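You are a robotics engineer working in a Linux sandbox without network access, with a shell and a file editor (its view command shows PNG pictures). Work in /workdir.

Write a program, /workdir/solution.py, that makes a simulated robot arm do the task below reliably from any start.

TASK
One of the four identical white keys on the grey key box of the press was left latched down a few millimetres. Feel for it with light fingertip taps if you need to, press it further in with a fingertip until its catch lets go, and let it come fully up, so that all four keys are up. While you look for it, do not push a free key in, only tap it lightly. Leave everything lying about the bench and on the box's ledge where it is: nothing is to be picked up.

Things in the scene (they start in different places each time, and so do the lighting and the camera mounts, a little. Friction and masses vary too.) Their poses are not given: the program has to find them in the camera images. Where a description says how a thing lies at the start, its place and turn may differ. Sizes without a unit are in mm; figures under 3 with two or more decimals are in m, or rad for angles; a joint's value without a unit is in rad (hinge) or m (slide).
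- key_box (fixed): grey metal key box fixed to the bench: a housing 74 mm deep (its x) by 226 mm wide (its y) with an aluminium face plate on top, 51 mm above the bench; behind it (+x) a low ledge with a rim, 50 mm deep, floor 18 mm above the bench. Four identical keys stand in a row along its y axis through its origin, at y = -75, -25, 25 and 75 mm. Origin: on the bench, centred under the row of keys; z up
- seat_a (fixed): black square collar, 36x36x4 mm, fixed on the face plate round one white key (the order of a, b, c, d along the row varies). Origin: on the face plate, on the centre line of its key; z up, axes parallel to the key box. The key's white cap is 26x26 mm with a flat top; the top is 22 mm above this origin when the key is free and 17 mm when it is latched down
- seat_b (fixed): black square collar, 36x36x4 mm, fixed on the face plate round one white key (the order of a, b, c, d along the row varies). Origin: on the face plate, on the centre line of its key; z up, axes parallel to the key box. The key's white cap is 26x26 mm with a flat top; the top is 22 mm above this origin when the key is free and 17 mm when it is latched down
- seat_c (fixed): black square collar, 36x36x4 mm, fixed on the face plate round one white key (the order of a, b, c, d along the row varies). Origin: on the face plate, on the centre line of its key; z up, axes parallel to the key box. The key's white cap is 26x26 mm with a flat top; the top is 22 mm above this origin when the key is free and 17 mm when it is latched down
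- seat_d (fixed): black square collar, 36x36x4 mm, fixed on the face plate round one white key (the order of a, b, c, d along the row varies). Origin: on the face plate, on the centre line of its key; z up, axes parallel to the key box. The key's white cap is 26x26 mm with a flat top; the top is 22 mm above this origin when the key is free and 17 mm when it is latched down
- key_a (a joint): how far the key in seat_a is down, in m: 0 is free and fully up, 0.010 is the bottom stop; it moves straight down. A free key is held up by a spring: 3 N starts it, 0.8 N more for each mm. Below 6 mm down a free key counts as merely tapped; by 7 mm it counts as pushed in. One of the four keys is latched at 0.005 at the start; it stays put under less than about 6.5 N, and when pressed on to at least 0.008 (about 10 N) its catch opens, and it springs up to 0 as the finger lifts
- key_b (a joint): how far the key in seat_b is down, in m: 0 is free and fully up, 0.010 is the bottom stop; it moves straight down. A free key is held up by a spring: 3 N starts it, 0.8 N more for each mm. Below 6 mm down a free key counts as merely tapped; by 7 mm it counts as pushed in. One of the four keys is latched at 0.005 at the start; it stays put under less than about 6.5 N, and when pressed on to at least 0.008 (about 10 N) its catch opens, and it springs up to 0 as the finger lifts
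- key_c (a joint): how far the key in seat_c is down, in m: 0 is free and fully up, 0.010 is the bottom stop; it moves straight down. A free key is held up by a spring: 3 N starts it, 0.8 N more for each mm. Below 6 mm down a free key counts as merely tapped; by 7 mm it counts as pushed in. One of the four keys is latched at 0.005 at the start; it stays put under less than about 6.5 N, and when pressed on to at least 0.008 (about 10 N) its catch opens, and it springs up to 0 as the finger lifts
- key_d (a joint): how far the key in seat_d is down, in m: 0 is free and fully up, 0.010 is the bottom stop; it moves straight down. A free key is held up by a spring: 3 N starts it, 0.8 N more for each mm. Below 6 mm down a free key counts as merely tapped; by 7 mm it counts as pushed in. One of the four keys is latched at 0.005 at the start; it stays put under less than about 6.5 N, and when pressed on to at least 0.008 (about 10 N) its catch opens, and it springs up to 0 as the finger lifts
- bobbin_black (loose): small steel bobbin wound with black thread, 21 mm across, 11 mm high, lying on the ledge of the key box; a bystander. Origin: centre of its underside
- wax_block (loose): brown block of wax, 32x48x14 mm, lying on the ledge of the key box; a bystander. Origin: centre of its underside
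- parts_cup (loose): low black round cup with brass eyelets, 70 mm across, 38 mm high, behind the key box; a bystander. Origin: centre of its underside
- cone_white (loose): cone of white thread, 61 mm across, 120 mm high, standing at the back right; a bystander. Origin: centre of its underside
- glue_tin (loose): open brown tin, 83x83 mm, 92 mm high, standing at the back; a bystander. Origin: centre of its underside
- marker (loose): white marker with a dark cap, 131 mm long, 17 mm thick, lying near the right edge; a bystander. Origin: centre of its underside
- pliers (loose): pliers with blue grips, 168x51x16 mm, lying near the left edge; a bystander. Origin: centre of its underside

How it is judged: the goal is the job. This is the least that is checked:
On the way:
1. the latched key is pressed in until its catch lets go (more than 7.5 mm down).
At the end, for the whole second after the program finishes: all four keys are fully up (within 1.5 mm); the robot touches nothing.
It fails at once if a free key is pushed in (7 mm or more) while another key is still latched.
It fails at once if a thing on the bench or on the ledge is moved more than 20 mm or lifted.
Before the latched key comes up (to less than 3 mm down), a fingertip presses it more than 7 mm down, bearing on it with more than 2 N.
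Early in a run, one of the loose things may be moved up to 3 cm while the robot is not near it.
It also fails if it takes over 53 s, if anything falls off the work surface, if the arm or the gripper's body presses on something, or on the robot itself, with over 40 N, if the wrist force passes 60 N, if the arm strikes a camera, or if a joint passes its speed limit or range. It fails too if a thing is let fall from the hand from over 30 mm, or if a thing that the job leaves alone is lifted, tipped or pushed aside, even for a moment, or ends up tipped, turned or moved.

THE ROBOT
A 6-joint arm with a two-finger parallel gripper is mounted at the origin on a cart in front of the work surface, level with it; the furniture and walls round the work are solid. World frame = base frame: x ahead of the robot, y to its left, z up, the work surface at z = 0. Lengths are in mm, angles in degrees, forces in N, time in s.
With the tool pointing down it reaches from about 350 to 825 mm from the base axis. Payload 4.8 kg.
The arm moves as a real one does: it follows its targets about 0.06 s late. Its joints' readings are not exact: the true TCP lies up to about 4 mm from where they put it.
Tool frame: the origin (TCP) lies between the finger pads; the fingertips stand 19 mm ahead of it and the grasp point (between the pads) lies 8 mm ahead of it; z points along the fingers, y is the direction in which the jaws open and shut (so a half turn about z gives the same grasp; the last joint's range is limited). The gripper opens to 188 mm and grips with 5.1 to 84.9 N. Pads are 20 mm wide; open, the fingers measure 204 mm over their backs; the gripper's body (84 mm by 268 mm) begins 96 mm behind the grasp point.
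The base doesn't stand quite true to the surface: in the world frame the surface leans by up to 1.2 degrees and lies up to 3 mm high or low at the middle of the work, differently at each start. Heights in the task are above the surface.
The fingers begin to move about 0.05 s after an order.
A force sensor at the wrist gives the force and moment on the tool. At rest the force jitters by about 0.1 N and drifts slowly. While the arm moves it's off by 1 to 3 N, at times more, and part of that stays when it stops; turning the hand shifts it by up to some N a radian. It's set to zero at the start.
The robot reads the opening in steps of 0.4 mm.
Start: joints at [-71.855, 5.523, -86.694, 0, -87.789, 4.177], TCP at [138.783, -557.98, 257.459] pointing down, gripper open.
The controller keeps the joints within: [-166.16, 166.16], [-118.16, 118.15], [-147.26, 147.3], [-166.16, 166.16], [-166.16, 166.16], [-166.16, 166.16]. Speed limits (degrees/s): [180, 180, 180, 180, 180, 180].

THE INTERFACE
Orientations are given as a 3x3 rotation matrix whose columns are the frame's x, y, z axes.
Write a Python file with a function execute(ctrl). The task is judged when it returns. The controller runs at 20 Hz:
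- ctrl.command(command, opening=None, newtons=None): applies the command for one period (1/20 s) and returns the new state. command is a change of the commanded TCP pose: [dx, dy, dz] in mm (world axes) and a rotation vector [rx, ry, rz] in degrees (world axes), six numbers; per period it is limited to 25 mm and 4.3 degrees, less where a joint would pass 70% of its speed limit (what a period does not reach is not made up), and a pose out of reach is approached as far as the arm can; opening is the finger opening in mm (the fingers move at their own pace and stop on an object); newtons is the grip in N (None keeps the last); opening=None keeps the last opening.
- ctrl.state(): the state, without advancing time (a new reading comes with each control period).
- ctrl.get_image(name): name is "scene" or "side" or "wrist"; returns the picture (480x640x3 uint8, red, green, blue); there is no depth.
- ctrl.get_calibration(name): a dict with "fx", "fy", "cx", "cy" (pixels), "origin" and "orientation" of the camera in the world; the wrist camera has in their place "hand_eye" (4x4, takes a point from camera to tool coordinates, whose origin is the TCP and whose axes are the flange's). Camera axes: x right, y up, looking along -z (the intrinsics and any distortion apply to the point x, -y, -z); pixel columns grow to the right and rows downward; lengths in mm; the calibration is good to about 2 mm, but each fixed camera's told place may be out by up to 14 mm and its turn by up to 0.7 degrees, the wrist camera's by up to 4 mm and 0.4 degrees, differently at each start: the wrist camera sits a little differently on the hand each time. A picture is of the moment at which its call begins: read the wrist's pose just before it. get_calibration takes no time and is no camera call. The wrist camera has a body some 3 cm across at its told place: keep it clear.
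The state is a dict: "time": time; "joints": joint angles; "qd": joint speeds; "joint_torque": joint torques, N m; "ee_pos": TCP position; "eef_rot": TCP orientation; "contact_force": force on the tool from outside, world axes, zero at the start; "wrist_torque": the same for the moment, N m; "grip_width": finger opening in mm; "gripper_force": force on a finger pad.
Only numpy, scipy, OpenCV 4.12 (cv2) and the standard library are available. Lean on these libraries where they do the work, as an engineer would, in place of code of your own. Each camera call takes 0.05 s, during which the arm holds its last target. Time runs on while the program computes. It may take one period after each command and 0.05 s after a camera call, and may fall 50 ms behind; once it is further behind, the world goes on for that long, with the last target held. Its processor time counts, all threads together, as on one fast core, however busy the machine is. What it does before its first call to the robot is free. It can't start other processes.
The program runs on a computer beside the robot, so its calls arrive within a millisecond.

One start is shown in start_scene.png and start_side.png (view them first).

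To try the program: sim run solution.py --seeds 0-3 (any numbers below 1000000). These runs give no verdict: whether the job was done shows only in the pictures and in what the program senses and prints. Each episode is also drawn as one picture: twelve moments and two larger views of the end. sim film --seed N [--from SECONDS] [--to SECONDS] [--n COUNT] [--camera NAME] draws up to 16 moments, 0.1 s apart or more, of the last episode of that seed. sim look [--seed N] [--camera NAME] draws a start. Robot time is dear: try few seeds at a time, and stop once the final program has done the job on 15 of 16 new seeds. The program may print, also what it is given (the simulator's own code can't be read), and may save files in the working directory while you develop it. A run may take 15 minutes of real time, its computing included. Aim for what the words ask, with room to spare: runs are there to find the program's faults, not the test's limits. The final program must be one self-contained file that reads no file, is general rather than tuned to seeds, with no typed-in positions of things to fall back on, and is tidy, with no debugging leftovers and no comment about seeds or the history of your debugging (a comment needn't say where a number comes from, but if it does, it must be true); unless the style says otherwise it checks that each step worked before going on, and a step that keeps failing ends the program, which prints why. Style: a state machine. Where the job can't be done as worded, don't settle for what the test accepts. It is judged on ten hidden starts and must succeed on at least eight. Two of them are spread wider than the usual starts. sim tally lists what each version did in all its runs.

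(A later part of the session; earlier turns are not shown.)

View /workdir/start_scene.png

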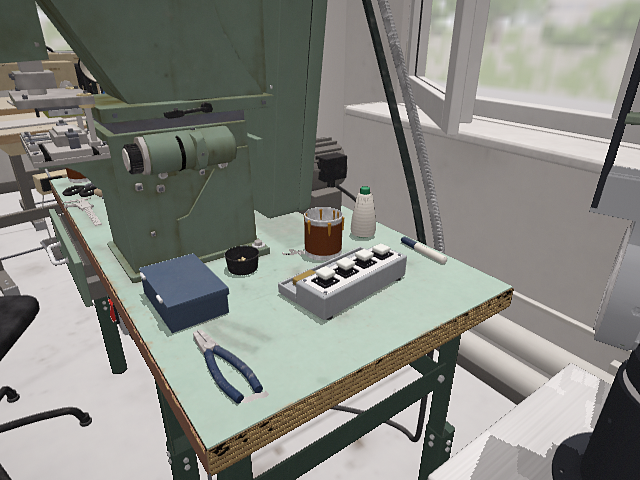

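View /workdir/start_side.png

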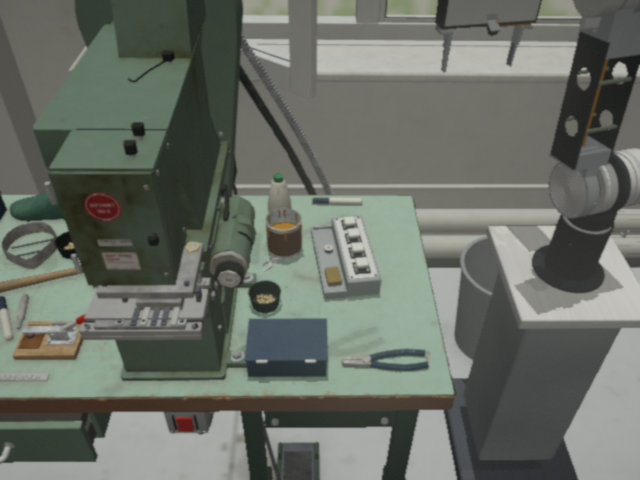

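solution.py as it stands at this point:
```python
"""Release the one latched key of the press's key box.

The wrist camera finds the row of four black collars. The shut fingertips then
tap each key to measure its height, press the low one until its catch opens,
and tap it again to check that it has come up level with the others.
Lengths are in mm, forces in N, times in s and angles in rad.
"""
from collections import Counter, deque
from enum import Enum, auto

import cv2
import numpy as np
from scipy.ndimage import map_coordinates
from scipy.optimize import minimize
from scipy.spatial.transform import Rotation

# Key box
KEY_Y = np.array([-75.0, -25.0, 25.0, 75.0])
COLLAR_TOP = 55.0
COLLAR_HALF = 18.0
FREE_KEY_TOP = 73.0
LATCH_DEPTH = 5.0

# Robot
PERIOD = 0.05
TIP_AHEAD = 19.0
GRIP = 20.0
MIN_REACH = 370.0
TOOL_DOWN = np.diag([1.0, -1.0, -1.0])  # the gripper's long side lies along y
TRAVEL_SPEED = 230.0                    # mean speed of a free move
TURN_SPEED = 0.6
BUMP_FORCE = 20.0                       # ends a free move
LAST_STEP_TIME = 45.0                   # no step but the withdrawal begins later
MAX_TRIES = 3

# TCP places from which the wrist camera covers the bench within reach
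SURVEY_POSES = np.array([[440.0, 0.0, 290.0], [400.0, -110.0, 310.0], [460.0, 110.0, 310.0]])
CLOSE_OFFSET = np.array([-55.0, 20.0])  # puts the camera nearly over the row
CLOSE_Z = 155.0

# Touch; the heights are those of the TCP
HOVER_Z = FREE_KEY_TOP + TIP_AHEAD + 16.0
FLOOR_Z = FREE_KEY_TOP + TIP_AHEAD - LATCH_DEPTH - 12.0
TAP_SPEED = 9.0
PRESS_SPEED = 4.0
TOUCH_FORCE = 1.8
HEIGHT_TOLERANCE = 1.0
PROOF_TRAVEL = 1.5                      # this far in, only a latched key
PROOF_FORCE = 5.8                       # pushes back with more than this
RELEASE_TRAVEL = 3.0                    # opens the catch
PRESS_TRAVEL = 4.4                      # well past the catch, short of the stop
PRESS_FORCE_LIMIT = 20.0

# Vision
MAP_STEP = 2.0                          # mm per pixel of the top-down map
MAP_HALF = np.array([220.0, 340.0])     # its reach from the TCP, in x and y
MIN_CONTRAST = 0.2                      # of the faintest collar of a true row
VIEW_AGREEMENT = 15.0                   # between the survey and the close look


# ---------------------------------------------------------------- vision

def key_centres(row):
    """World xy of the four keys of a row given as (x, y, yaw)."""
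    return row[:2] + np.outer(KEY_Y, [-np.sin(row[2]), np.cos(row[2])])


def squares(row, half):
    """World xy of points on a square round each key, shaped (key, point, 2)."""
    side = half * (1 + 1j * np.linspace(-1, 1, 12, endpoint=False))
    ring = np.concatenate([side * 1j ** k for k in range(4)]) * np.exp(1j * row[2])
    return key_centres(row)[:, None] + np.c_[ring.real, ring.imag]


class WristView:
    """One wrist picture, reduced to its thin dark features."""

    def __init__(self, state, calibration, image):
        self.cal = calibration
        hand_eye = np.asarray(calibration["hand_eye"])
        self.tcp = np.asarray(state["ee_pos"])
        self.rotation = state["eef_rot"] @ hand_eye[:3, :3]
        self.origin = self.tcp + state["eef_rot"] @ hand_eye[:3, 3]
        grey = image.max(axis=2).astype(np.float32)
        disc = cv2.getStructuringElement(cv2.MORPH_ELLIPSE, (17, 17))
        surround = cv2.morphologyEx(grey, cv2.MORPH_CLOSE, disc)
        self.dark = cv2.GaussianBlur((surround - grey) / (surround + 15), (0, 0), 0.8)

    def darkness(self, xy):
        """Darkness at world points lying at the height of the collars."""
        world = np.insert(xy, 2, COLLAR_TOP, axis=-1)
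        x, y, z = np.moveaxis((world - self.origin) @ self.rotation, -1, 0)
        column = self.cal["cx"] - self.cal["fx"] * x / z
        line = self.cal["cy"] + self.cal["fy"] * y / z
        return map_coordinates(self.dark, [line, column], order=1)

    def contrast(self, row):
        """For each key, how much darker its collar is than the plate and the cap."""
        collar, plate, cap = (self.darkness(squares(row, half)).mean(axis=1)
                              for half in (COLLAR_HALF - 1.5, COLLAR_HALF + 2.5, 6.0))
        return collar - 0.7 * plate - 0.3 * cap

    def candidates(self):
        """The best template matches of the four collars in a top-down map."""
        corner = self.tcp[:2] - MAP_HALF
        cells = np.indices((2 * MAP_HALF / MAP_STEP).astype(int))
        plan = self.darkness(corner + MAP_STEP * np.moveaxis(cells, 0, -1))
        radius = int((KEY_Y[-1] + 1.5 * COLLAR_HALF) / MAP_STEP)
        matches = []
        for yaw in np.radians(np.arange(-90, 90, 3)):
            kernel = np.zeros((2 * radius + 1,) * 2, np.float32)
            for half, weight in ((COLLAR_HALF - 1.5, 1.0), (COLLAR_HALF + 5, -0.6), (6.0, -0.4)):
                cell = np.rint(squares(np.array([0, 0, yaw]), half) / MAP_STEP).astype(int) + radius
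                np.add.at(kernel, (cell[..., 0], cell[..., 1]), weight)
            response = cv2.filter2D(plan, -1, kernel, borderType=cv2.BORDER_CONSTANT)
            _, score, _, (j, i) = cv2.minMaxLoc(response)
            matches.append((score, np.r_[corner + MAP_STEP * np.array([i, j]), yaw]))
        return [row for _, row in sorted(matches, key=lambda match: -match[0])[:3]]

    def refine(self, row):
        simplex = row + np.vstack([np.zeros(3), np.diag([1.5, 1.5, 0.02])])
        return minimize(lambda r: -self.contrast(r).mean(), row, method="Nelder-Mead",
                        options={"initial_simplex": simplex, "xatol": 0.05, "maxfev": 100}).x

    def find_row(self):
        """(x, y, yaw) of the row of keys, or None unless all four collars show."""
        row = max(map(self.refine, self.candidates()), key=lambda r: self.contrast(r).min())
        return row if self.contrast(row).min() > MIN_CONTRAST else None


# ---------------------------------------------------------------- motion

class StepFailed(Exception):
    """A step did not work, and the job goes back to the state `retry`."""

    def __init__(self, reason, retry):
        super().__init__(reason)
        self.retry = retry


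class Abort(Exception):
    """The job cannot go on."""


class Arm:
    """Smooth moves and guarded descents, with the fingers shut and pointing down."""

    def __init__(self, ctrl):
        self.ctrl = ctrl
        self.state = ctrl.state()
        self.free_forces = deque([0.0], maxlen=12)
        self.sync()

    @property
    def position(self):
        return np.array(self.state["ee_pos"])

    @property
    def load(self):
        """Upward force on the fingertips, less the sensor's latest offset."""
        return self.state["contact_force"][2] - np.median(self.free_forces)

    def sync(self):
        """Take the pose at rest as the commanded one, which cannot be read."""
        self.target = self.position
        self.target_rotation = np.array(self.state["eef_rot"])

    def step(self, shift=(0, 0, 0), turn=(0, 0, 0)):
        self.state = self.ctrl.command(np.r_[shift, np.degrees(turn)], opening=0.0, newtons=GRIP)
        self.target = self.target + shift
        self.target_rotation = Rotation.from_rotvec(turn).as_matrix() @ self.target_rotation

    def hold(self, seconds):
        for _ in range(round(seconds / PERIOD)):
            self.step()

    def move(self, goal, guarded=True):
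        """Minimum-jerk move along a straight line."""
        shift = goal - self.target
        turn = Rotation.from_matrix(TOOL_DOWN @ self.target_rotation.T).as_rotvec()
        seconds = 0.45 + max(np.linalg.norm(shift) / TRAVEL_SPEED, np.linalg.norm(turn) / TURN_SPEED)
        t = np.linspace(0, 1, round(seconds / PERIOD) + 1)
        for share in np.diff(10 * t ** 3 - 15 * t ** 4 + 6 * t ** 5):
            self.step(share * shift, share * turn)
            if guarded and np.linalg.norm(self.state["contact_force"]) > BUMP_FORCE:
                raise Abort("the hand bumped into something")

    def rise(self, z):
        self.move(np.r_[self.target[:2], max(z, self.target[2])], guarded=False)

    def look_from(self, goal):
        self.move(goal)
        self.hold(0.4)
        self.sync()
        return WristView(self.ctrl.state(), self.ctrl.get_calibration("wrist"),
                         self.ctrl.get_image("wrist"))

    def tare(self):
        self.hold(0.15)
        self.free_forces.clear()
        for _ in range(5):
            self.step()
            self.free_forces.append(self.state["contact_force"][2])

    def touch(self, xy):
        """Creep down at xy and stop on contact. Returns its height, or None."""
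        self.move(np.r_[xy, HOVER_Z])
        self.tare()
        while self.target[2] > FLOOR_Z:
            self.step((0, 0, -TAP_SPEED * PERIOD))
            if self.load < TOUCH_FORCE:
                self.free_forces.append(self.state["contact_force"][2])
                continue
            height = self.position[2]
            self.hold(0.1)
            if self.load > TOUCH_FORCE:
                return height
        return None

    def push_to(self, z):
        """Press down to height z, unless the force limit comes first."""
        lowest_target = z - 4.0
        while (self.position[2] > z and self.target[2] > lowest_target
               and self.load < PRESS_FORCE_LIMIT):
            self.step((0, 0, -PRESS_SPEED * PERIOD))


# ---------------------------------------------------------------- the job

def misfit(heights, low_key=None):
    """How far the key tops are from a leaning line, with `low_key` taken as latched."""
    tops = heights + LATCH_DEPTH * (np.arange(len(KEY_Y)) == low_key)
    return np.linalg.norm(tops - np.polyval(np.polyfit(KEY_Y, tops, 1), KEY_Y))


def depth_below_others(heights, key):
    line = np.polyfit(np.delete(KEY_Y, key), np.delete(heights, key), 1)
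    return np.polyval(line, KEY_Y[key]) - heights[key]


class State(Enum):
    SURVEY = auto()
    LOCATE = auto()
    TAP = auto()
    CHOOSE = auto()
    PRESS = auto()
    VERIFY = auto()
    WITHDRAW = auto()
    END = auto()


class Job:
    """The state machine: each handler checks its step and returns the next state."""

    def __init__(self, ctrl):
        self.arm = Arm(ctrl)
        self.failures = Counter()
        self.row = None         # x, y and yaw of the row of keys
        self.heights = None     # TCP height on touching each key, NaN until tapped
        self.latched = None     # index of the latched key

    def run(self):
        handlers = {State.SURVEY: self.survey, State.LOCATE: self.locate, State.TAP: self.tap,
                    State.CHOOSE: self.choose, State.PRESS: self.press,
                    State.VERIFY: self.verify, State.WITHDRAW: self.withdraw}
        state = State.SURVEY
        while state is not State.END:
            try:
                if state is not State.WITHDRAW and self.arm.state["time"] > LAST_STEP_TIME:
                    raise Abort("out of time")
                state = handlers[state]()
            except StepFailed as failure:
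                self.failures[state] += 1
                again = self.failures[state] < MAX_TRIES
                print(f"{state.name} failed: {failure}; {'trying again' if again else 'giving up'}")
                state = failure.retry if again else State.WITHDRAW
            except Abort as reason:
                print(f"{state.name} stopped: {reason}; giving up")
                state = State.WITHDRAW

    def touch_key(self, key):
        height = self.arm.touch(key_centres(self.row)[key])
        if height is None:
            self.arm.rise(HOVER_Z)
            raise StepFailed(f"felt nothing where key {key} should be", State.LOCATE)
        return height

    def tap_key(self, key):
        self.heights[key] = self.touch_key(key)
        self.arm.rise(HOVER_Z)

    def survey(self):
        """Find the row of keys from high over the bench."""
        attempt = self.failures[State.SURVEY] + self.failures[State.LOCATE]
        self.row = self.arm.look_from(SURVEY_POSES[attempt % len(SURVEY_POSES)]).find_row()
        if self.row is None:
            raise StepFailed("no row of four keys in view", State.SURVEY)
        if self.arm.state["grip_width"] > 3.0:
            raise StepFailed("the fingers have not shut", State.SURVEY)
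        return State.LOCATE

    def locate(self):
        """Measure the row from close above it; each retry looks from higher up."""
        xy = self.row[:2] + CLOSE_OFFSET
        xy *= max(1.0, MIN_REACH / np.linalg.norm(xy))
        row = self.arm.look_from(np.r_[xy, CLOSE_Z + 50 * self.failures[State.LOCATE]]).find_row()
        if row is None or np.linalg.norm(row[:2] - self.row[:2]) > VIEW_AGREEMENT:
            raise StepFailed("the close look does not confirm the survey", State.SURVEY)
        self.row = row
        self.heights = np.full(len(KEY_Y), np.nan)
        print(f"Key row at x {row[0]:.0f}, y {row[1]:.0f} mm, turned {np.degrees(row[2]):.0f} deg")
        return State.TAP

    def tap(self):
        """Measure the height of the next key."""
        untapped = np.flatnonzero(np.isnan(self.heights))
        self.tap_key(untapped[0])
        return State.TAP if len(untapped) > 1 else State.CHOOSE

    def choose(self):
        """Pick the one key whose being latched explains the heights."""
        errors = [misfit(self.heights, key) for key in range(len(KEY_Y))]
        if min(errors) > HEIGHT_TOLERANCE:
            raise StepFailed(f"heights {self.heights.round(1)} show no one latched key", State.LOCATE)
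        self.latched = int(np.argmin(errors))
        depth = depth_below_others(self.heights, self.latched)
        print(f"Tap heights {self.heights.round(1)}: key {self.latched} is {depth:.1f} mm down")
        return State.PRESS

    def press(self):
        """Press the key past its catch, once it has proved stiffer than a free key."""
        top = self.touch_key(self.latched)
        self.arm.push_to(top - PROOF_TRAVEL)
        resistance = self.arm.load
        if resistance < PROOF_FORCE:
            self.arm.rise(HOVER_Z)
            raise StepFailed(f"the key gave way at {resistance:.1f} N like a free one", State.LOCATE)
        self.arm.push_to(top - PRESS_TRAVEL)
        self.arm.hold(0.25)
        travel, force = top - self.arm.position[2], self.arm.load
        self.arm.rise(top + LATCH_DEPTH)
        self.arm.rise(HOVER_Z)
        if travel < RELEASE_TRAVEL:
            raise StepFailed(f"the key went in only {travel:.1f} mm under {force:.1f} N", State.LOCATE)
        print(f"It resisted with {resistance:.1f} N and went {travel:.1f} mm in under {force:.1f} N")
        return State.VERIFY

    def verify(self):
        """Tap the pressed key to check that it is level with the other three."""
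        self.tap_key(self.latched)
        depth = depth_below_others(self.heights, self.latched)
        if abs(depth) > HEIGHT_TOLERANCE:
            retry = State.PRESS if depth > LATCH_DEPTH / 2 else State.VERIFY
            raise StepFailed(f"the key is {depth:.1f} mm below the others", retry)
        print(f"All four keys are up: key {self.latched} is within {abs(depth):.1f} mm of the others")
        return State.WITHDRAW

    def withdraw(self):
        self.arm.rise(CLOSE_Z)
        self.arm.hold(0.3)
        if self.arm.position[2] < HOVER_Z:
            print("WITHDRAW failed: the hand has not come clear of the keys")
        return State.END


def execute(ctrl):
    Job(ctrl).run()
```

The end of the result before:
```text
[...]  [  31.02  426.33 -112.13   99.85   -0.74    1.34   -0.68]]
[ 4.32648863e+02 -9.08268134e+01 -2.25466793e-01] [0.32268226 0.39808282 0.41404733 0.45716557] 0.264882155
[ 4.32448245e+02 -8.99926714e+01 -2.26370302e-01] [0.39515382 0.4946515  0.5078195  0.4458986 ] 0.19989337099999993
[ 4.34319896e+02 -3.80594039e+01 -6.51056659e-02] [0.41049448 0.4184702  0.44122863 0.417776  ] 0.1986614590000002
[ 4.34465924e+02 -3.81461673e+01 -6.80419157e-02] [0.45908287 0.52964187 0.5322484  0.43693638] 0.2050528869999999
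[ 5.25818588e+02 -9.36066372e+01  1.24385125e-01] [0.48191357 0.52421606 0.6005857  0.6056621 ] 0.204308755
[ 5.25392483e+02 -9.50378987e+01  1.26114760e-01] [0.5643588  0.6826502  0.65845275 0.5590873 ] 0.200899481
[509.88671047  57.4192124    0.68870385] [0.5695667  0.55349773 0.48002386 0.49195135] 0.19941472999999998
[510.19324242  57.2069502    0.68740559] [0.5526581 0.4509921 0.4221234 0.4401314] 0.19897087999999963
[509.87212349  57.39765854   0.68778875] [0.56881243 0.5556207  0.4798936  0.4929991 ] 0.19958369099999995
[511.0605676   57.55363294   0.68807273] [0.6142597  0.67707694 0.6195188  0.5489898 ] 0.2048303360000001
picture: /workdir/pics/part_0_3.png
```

```bash
cd /workdir; cat > t2.py <<'E'
import solution as S
from solution import *
import glob,pickle
S.MIN_CONTRAST=-9
for f in glob.glob('d/*.pkl'):
  for s,c,im in pickle.load(open(f,'rb')):
    v=WristView(s,c,im);r=v.find_row();d=np.r_[-np.sin(r[2]),np.cos(r[2]),0]*50
    out=[v.contrast(r).min(),max(v.contrast(v.refine(r+k*d)).min() for k in(1,-1))]
    for g in (.4,1.6):
        w=WristView(s,c,np.clip(im*g+np.random.randn(*im.shape)*3,0,255).astype('uint8'));q=w.find_row();out+=[w.contrast(q).min(),np.linalg.norm(q-r)]
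    for k in key_centres(r):
        x,y,z=(np.r_[k,55]-v.origin)@v.rotation;cv2.circle(v.dark,(int(c['cx']-c['fx']*x/z),int(c['cy']+c['fx']*y/z)),int(-28*c['fx']/z),0,-1)
    out.append(v.contrast(v.find_row()).min());print(np.round(out,2))
E
echo true, shifted, dark+err, bright+err, masked; python3 t2.py; sim film --seed 2 --from 7 --to 11 --n 4 --camera side
```

View /workdir/pics/part_0_3.png

```text
true, shifted, dark+err, bright+err, masked
[0.32 0.03 0.28 0.01 0.23 0.07 0.03]
[0.4  0.02 0.34 0.02 0.29 0.05 0.1 ]
[0.41 0.06 0.33 0.05 0.33 0.06 0.07]
[0.44 0.02 0.36 0.02 0.38 0.02 0.1 ]
[ 0.48  0.08  0.41  0.03  0.43  0.14 -0.  ]
[0.56 0.06 0.48 0.01 0.5  0.05 0.12]
[0.48 0.01 0.42 0.03 0.39 0.21 0.1 ]
[0.42 0.01 0.36 0.04 0.4  0.14 0.15]
[0.48 0.01 0.42 0.02 0.39 0.16 0.1 ]
[0.55 0.07 0.46 0.   0.47 0.05 0.12]
picture: /workdir/pics/part_1_2.png
```

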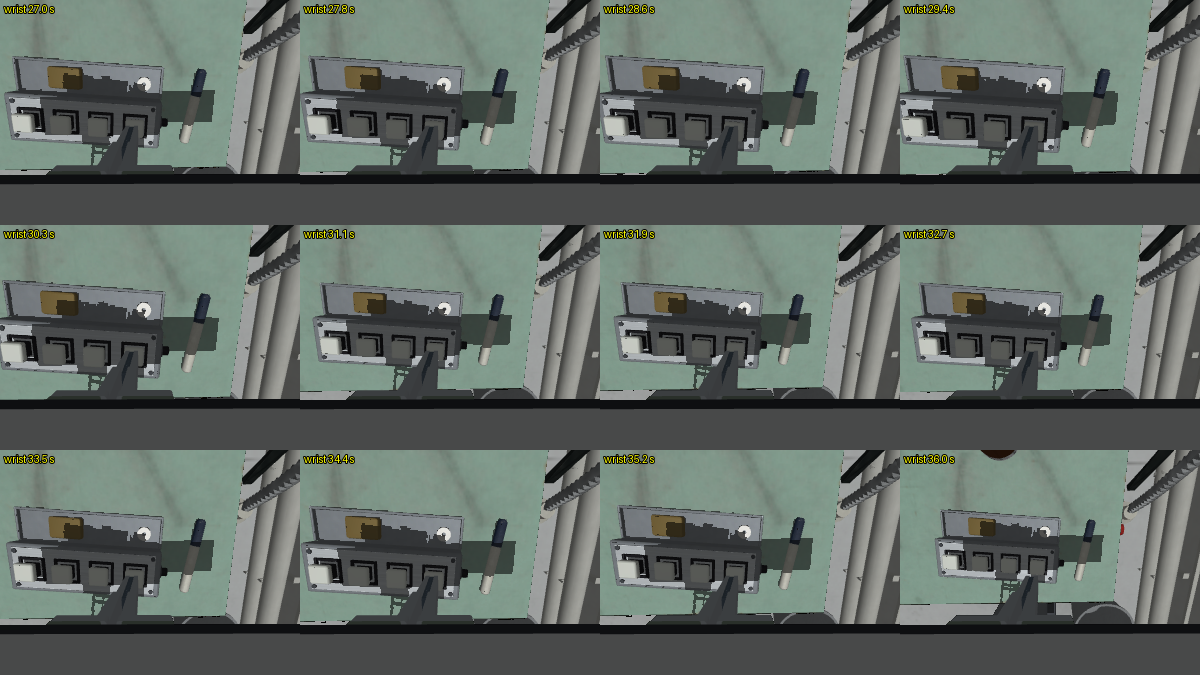

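```bash
cd /workdir; python3 - <<'E'
h=open('solution.py').read()
def rep(a,b):
    global h
    assert a in h,a
    h=h.replace(a,b)
rep("LATCH_DEPTH - 12.0\n","LATCH_DEPTH - 14.0\nCLEARANCE = 7.0                         # over keys of known height\n")
rep('''    def touch(self, xy):
        """Creep down at xy and stop on contact. Returns its height, or None."""
        self.move(np.r_[xy, HOVER_Z])''','''    def touch(self, start):
        """Creep down from `start` and stop on contact. Returns its height, or None."""
        self.move(start)''')
rep("        self.arm.rise(top + LATCH_DEPTH)\n","")
rep("self.arm.rise(HOVER_Z)","self.arm.rise(self.hover_z())")
rep('''    def touch_key(self, key):
        height = self.arm.touch(key_centres(self.row)[key])''','''    def hover_z(self):
        """A height clear of all the keys; a single tapped key may be the low one."""
        known = self.heights[~np.isnan(self.heights)]
        if len(known) == 0:
            return HOVER_Z
        return known.max() + CLEARANCE + (LATCH_DEPTH if len(known) == 1 else 0.0)

    def touch_key(self, key):
        height = self.arm.touch(np.r_[key_centres(self.row)[key], self.hover_z()])''')
open('solution.py','w').write(h)
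E
sim run solution.py --seeds 100-107
```

View /workdir/pics/part_1_2.png

```text
seed 100: ran (27.41 s, 0.41 s of it while the program computed)
  peaks (forces smoothed over 0.04 s; joint_speed as a share of its limit): {'wrist_N': 9.39, 'joint_speed': 0.3}
  printed:
    Key row at x 449, y 24 mm, turned 20 deg
    Tap heights [90.4 90.7 85.9 91. ]: key 2 is 4.9 mm down
    It resisted with 8.2 N and went 4.7 mm in under 10.4 N
    All four keys are up: key 2 is within 0.0 mm of the others
seed 101: ran (28.29 s, 0.39 s of it while the program computed)
  peaks (forces smoothed over 0.04 s; joint_speed as a share of its limit): {'wrist_N': 8.81, 'joint_speed': 0.3}
  printed:
    Key row at x 568, y -135 mm, turned -27 deg
    Tap heights [88.9 88.9 84.1 89.1]: key 2 is 4.9 mm down
    It resisted with 8.5 N and went 4.7 mm in under 10.3 N
    All four keys are up: key 2 is within 0.0 mm of the others
seed 102: ran (27.48 s, 0.38 s of it while the program computed)
  peaks (forces smoothed over 0.04 s; joint_speed as a share of its limit): {'wrist_N': 10.4, 'joint_speed': 0.3}
  printed:
    Key row at x 431, y 67 mm, turned -3 deg
    Tap heights [88.3 88.8 89.3 84.9]: key 3 is 4.9 mm down
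    It resisted with 8.2 N and went 4.7 mm in under 10.4 N
    All four keys are up: key 3 is within 0.0 mm of the others
seed 103: ran (28.33 s, 0.38 s of it while the program computed)
  peaks (forces smoothed over 0.04 s; joint_speed as a share of its limit): {'wrist_N': 8.73, 'joint_speed': 0.3}
  printed:
    Key row at x 486, y -53 mm, turned 10 deg
    Tap heights [86.7 81.9 86.8 86.9]: key 1 is 4.9 mm down
    It resisted with 8.1 N and went 4.7 mm in under 10.2 N
    All four keys are up: key 1 is within 0.0 mm of the others
seed 104: ran (27.12 s, 0.38 s of it while the program computed)
  peaks (forces smoothed over 0.04 s; joint_speed as a share of its limit): {'wrist_N': 9.49, 'joint_speed': 0.3}
  printed:
    Key row at x 506, y -47 mm, turned 5 deg
    Tap heights [88.5 89.  89.6 85.2]: key 3 is 5.0 mm down
    It resisted with 8.3 N and went 4.6 mm in under 10.4 N
    All four keys are up: key 3 is within 0.1 mm of the others
seed 105: ran (27.07 s, 0.38 s of it while the program computed)
  peaks (forces smoothed over 0.04 s; joint_speed as a share of its limit): {'wrist_N': 9.55, 'joint_speed': 0.3}
  printed:
    Key row at x 478, y -44 mm, turned -14 deg
    Tap heights [94.  93.8 93.5 88.4]: key 3 is 4.9 mm down
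    It resisted with 8.0 N and went 4.8 mm in under 10.6 N
    All four keys are up: key 3 is within 0.0 mm of the others
seed 106: ran (27.65 s, 0.4 s of it while the program computed)
  peaks (forces smoothed over 0.04 s; joint_speed as a share of its limit): {'wrist_N': 10.18, 'joint_speed': 0.3}
  printed:
    Key row at x 461, y -12 mm, turned -9 deg
    Tap heights [87.6 88.2 83.9 89.4]: key 2 is 4.9 mm down
    It resisted with 8.1 N and went 4.6 mm in under 10.3 N
    All four keys are up: key 2 is within 0.0 mm of the others
seed 107: ran (27.38 s, 0.38 s of it while the program computed)
  peaks (forces smoothed over 0.04 s; joint_speed as a share of its limit): {'wrist_N': 9.55, 'joint_speed': 0.3}
  printed:
    Key row at x 492, y 101 mm, turned 38 deg
    Tap heights [89.3 89.5 89.5 84.6]: key 3 is 5.0 mm down
    It resisted with 8.0 N and went 4.7 mm in under 10.3 N
    All four keys are up: key 3 is within 0.2 mm of the others
seed 100 drawn, picture: /workdir/pics/film_16_100.png
seed 101 drawn, picture: /workdir/pics/film_16_101.png
seed 102 drawn, picture: /workdir/pics/film_16_102.png
seed 103 drawn, picture: /workdir/pics/film_16_103.png
seed 104 drawn, picture: /workdir/pics/film_16_104.png
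seed 105 drawn, picture: /workdir/pics/film_16_105.png
seed 106 drawn, picture: /workdir/pics/film_16_106.png
seed 107 drawn, picture: /workdir/pics/film_16_107.png
8 run
```

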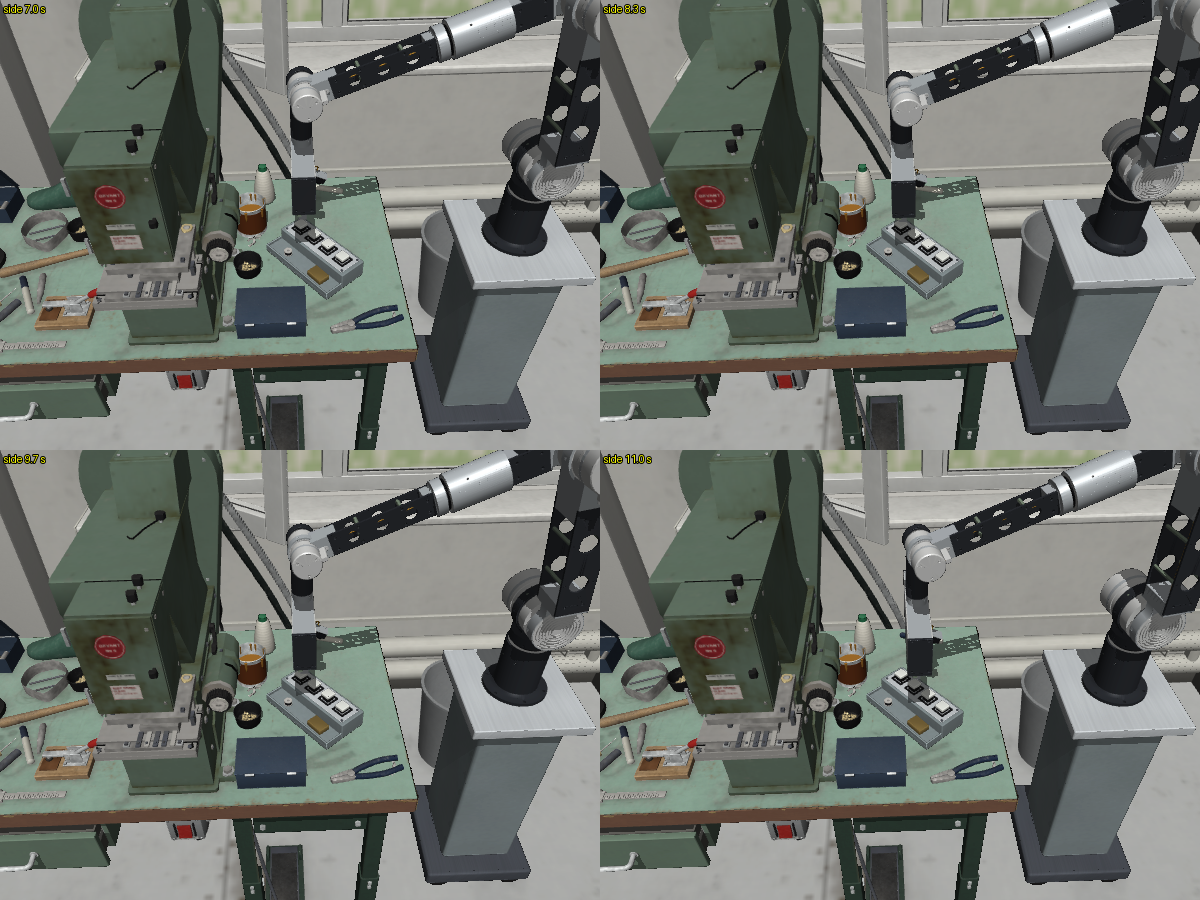

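View /workdir/pics/film_16_101.png

```bash
cd /workdir; sim run solution.py --seeds 108-115; sim tally
```

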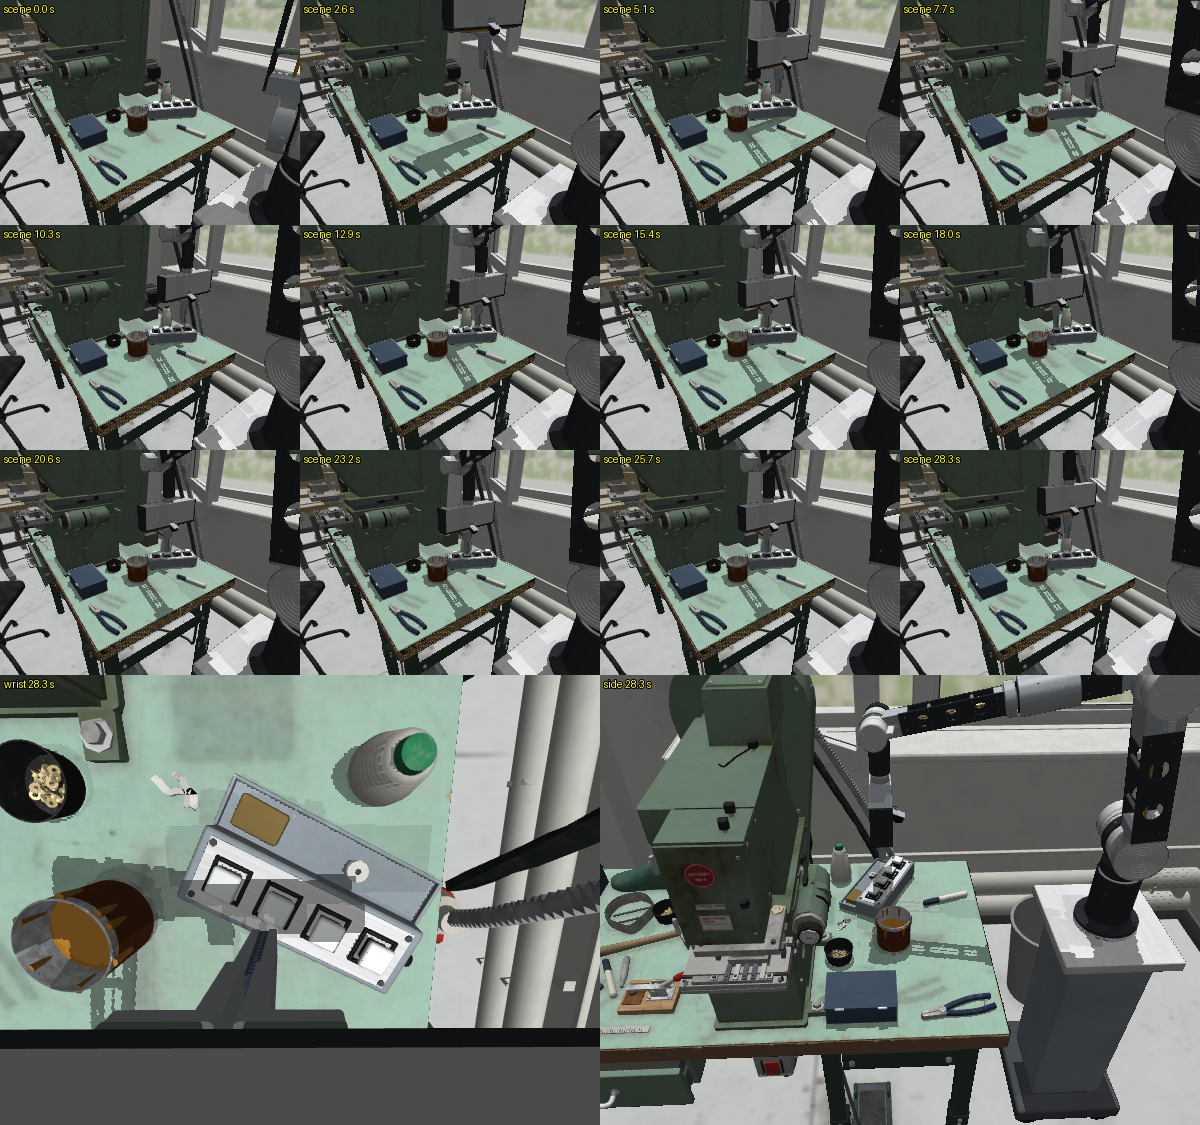

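```text
seed 108: ran (27.72 s, 0.42 s of it while the program computed)
  peaks (forces smoothed over 0.04 s; joint_speed as a share of its limit): {'wrist_N': 8.78, 'joint_speed': 0.3}
  printed:
    Key row at x 467, y -88 mm, turned 2 deg
    Tap heights [89.4 89.9 85.4 90.7]: key 2 is 4.9 mm down
    It resisted with 8.1 N and went 4.7 mm in under 10.2 N
    All four keys are up: key 2 is within 0.0 mm of the others
seed 109: ran (28.28 s, 0.43 s of it while the program computed)
  peaks (forces smoothed over 0.04 s; joint_speed as a share of its limit): {'wrist_N': 9.0, 'joint_speed': 0.3}
  printed:
    Key row at x 438, y 18 mm, turned -0 deg
    Tap heights [93.1 92.2 91.3 85.4]: key 3 is 5.0 mm down
    It resisted with 7.9 N and went 4.7 mm in under 10.2 N
    All four keys are up: key 3 is within 0.1 mm of the others
seed 110: ran (27.91 s, 0.41 s of it while the program computed)
  peaks (forces smoothed over 0.04 s; joint_speed as a share of its limit): {'wrist_N': 8.65, 'joint_speed': 0.3}
  printed:
    Key row at x 475, y -56 mm, turned -26 deg
    Tap heights [82.9 88.4 88.9 89.4]: key 0 is 4.9 mm down
    It resisted with 8.3 N and went 4.6 mm in under 10.3 N
    All four keys are up: key 0 is within 0.0 mm of the others
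seed 111: ran (28.06 s, 0.41 s of it while the program computed)
  peaks (forces smoothed over 0.04 s; joint_speed as a share of its limit): {'wrist_N': 10.69, 'joint_speed': 0.3}
  printed:
    Key row at x 538, y -121 mm, turned 3 deg
    Tap heights [93.3 88.3 92.8 92.4]: key 1 is 4.8 mm down
    It resisted with 8.0 N and went 4.7 mm in under 10.1 N
    All four keys are up: key 1 is within 0.1 mm of the others
seed 112: ran (28.78 s, 0.43 s of it while the program computed)
  peaks (forces smoothed over 0.04 s; joint_speed as a share of its limit): {'wrist_N': 8.93, 'joint_speed': 0.3}
  printed:
    Key row at x 461, y 50 mm, turned 10 deg
    Tap heights [86.8 86.2 80.8 85.2]: key 2 is 4.9 mm down
    It resisted with 8.2 N and went 4.7 mm in under 10.3 N
    All four keys are up: key 2 is within 0.0 mm of the others
seed 113: ran (27.17 s, 0.42 s of it while the program computed)
  peaks (forces smoothed over 0.04 s; joint_speed as a share of its limit): {'wrist_N': 9.44, 'joint_speed': 0.3}
  printed:
    Key row at x 539, y -82 mm, turned 8 deg
    Tap heights [91.  91.4 91.8 87.4]: key 3 is 4.8 mm down
    It resisted with 8.1 N and went 4.7 mm in under 10.3 N
    All four keys are up: key 3 is within 0.0 mm of the others
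seed 114: ran (28.51 s, 0.46 s of it while the program computed)
  peaks (forces smoothed over 0.04 s; joint_speed as a share of its limit): {'wrist_N': 10.19, 'joint_speed': 0.3}
  printed:
    Key row at x 572, y -143 mm, turned -0 deg
    Tap heights [90.7 90.3 89.7 84.2]: key 3 is 5.0 mm down
    It resisted with 8.3 N and went 4.6 mm in under 10.2 N
    All four keys are up: key 3 is within 0.2 mm of the others
seed 115: ran (28.11 s, 0.41 s of it while the program computed)
  peaks (forces smoothed over 0.04 s; joint_speed as a share of its limit): {'wrist_N': 9.45, 'joint_speed': 0.3}
  printed:
    Key row at x 528, y 54 mm, turned -5 deg
    Tap heights [89.3 89.  83.6 88.2]: key 2 is 4.9 mm down
    It resisted with 7.9 N and went 4.6 mm in under 10.1 N
    All four keys are up: key 2 is within 0.0 mm of the others
seed 108 drawn, picture: /workdir/pics/film_24_108.png
seed 109 drawn, picture: /workdir/pics/film_24_109.png
seed 110 drawn, picture: /workdir/pics/film_24_110.png
seed 111 drawn, picture: /workdir/pics/film_24_111.png
seed 112 drawn, picture: /workdir/pics/film_24_112.png
seed 113 drawn, picture: /workdir/pics/film_24_113.png
seed 114 drawn, picture: /workdir/pics/film_24_114.png
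seed 115 drawn, picture: /workdir/pics/film_24_115.png
8 run
version 1, p0.py: 1 runs, on seeds 0; peak wrist force 2 N, highest fall 0 mm, largest shift of a thing to be left alone 0 mm
version 2, p1.py: 2 runs, on seeds 1-2; peak wrist force 3 N, highest fall 0 mm, largest shift of a thing to be left alone 0 mm
version 3, p2.py: 1 runs, on seeds 2; peak wrist force 6 N, highest fall 0 mm, largest shift of a thing to be left alone 0 mm
version 4, dev.py: 4 runs, on seeds 0-3; peak wrist force 10 N, highest fall 0 mm, largest shift of a thing to be left alone 0 mm
version 5, solution.py as it stands: 16 runs, on seeds 100-115; peak wrist force 11 N, highest fall 0 mm, largest shift of a thing to be left alone 0 mm
```

```bash
cd /workdir; a=$(sim film --seed 114 --from 7 --to 10 --n 4 --camera side | awk '{print $NF}'); b=$(sim film --seed 114 --from 5 --to 9.5 --n 4 --camera wrist | awk '{print $NF}'); python3 -c "
import cv2,numpy as np
cv2.imwrite('m.png',np.vstack([cv2.imread('$a'),cv2.imread('$b')]))"; sed -n 1,62p solution.py; grep -n -i 'seed\|pickle\|open(' solution.py
```

View /workdir/m.png

```text
"""Release the one latched key of the press's key box.

The wrist camera finds the row of four black collars. The shut fingertips then
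tap each key to measure its height, press the low one until its catch opens,
and tap it again to check that it has come up level with the others.
Lengths are in mm, forces in N, times in s and angles in rad.
"""
from collections import Counter, deque
from enum import Enum, auto

import cv2
import numpy as np
from scipy.ndimage import map_coordinates
from scipy.optimize import minimize
from scipy.spatial.transform import Rotation

# Key box
KEY_Y = np.array([-75.0, -25.0, 25.0, 75.0])
COLLAR_TOP = 55.0
COLLAR_HALF = 18.0
FREE_KEY_TOP = 73.0
LATCH_DEPTH = 5.0

# Robot
PERIOD = 0.05
TIP_AHEAD = 19.0
GRIP = 20.0
MIN_REACH = 370.0
TOOL_DOWN = np.diag([1.0, -1.0, -1.0])  # the gripper's long side lies along y
TRAVEL_SPEED = 230.0                    # mean speed of a free move
TURN_SPEED = 0.6
BUMP_FORCE = 20.0                       # ends a free move
LAST_STEP_TIME = 45.0                   # no step but the withdrawal begins later
MAX_TRIES = 3

# TCP places from which the wrist camera covers the bench within reach
SURVEY_POSES = np.array([[440.0, 0.0, 290.0], [400.0, -110.0, 310.0], [460.0, 110.0, 310.0]])
CLOSE_OFFSET = np.array([-55.0, 20.0])  # puts the camera nearly over the row
CLOSE_Z = 155.0

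# Touch; the heights are those of the TCP
HOVER_Z = FREE_KEY_TOP + TIP_AHEAD + 16.0
FLOOR_Z = FREE_KEY_TOP + TIP_AHEAD - LATCH_DEPTH - 14.0
CLEARANCE = 7.0                         # over keys of known height
TAP_SPEED = 9.0
PRESS_SPEED = 4.0
TOUCH_FORCE = 1.8
HEIGHT_TOLERANCE = 1.0
PROOF_TRAVEL = 1.5                      # this far in, only a latched key
PROOF_FORCE = 5.8                       # pushes back with more than this
RELEASE_TRAVEL = 3.0                    # opens the catch
PRESS_TRAVEL = 4.4                      # well past the catch, short of the stop
PRESS_FORCE_LIMIT = 20.0

# Vision
MAP_STEP = 2.0                          # mm per pixel of the top-down map
MAP_HALF = np.array([220.0, 340.0])     # its reach from the TCP, in x and y
MIN_CONTRAST = 0.2                      # of the faintest collar of a true row
VIEW_AGREEMENT = 15.0                   # between the survey and the close look


# ---------------------------------------------------------------- vision
```

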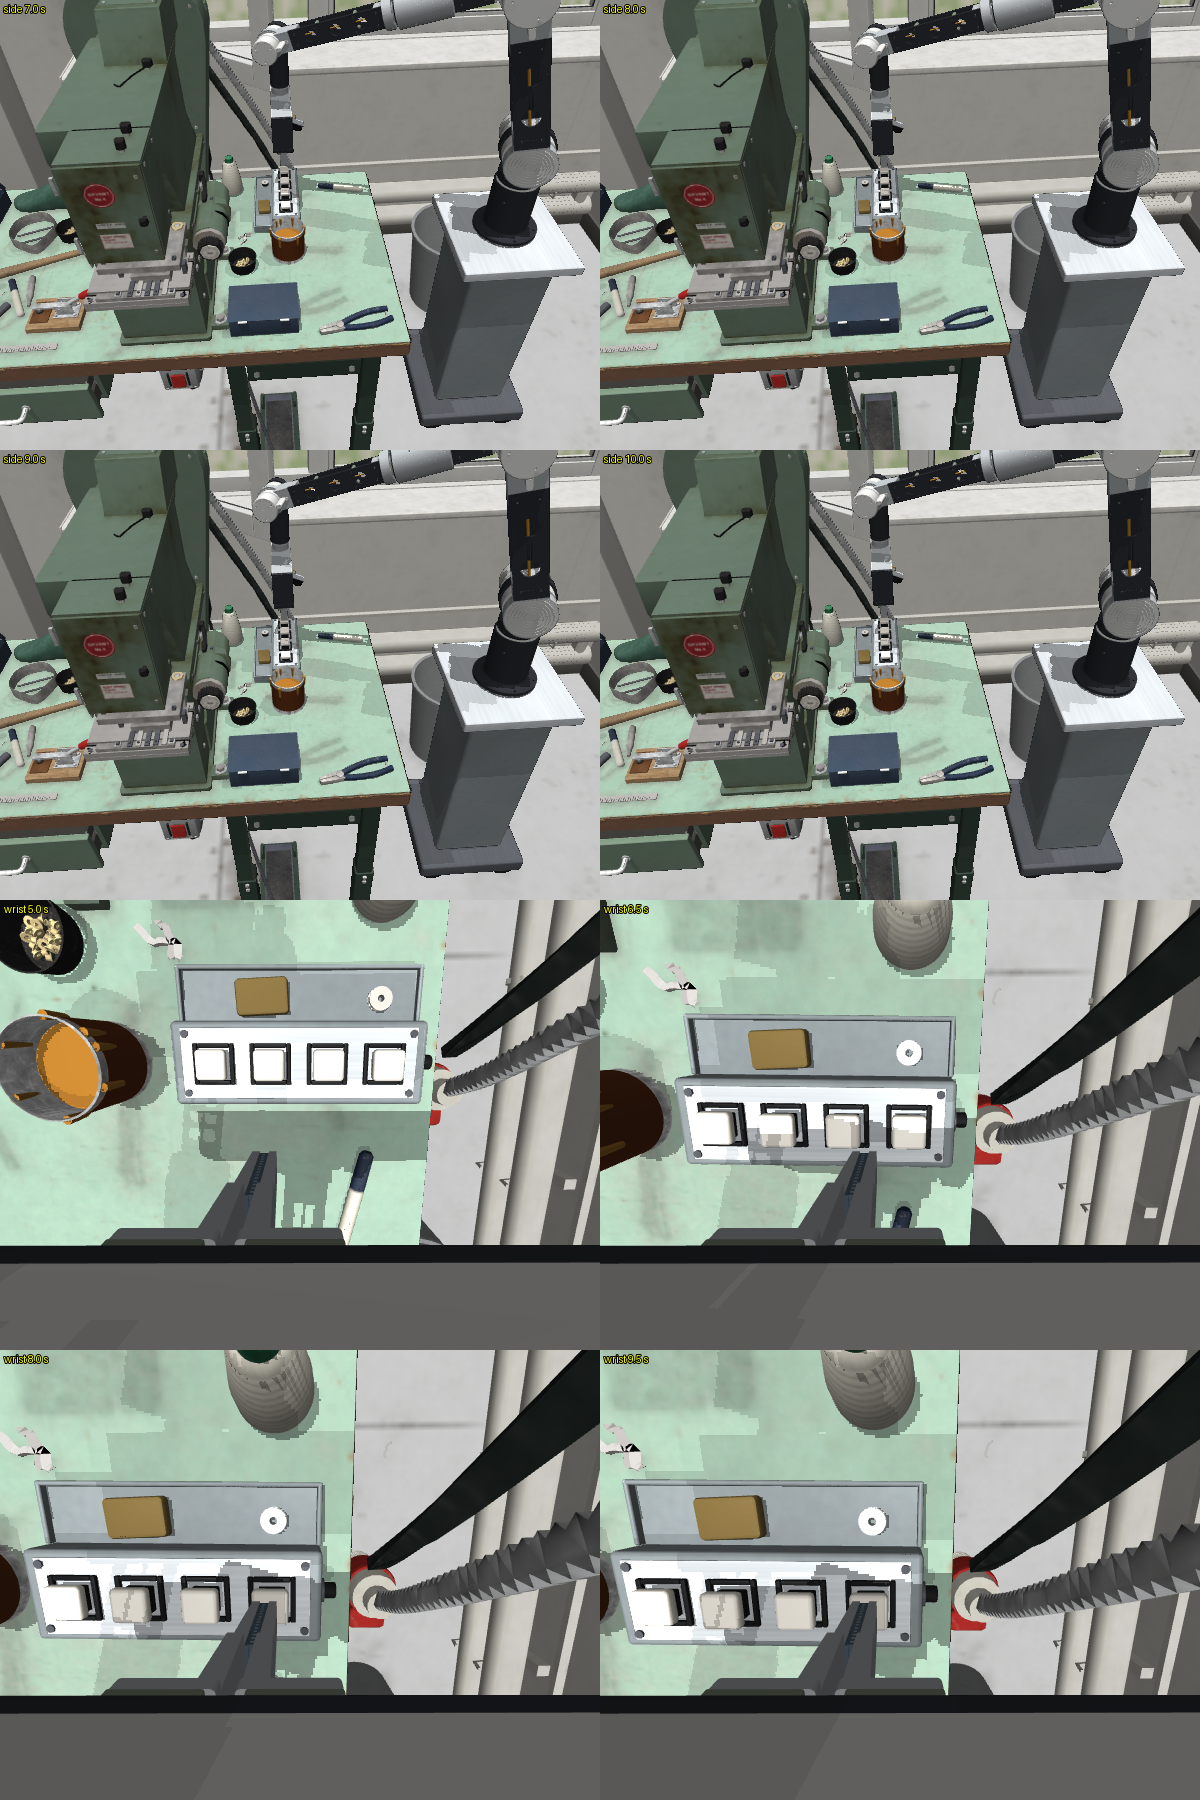

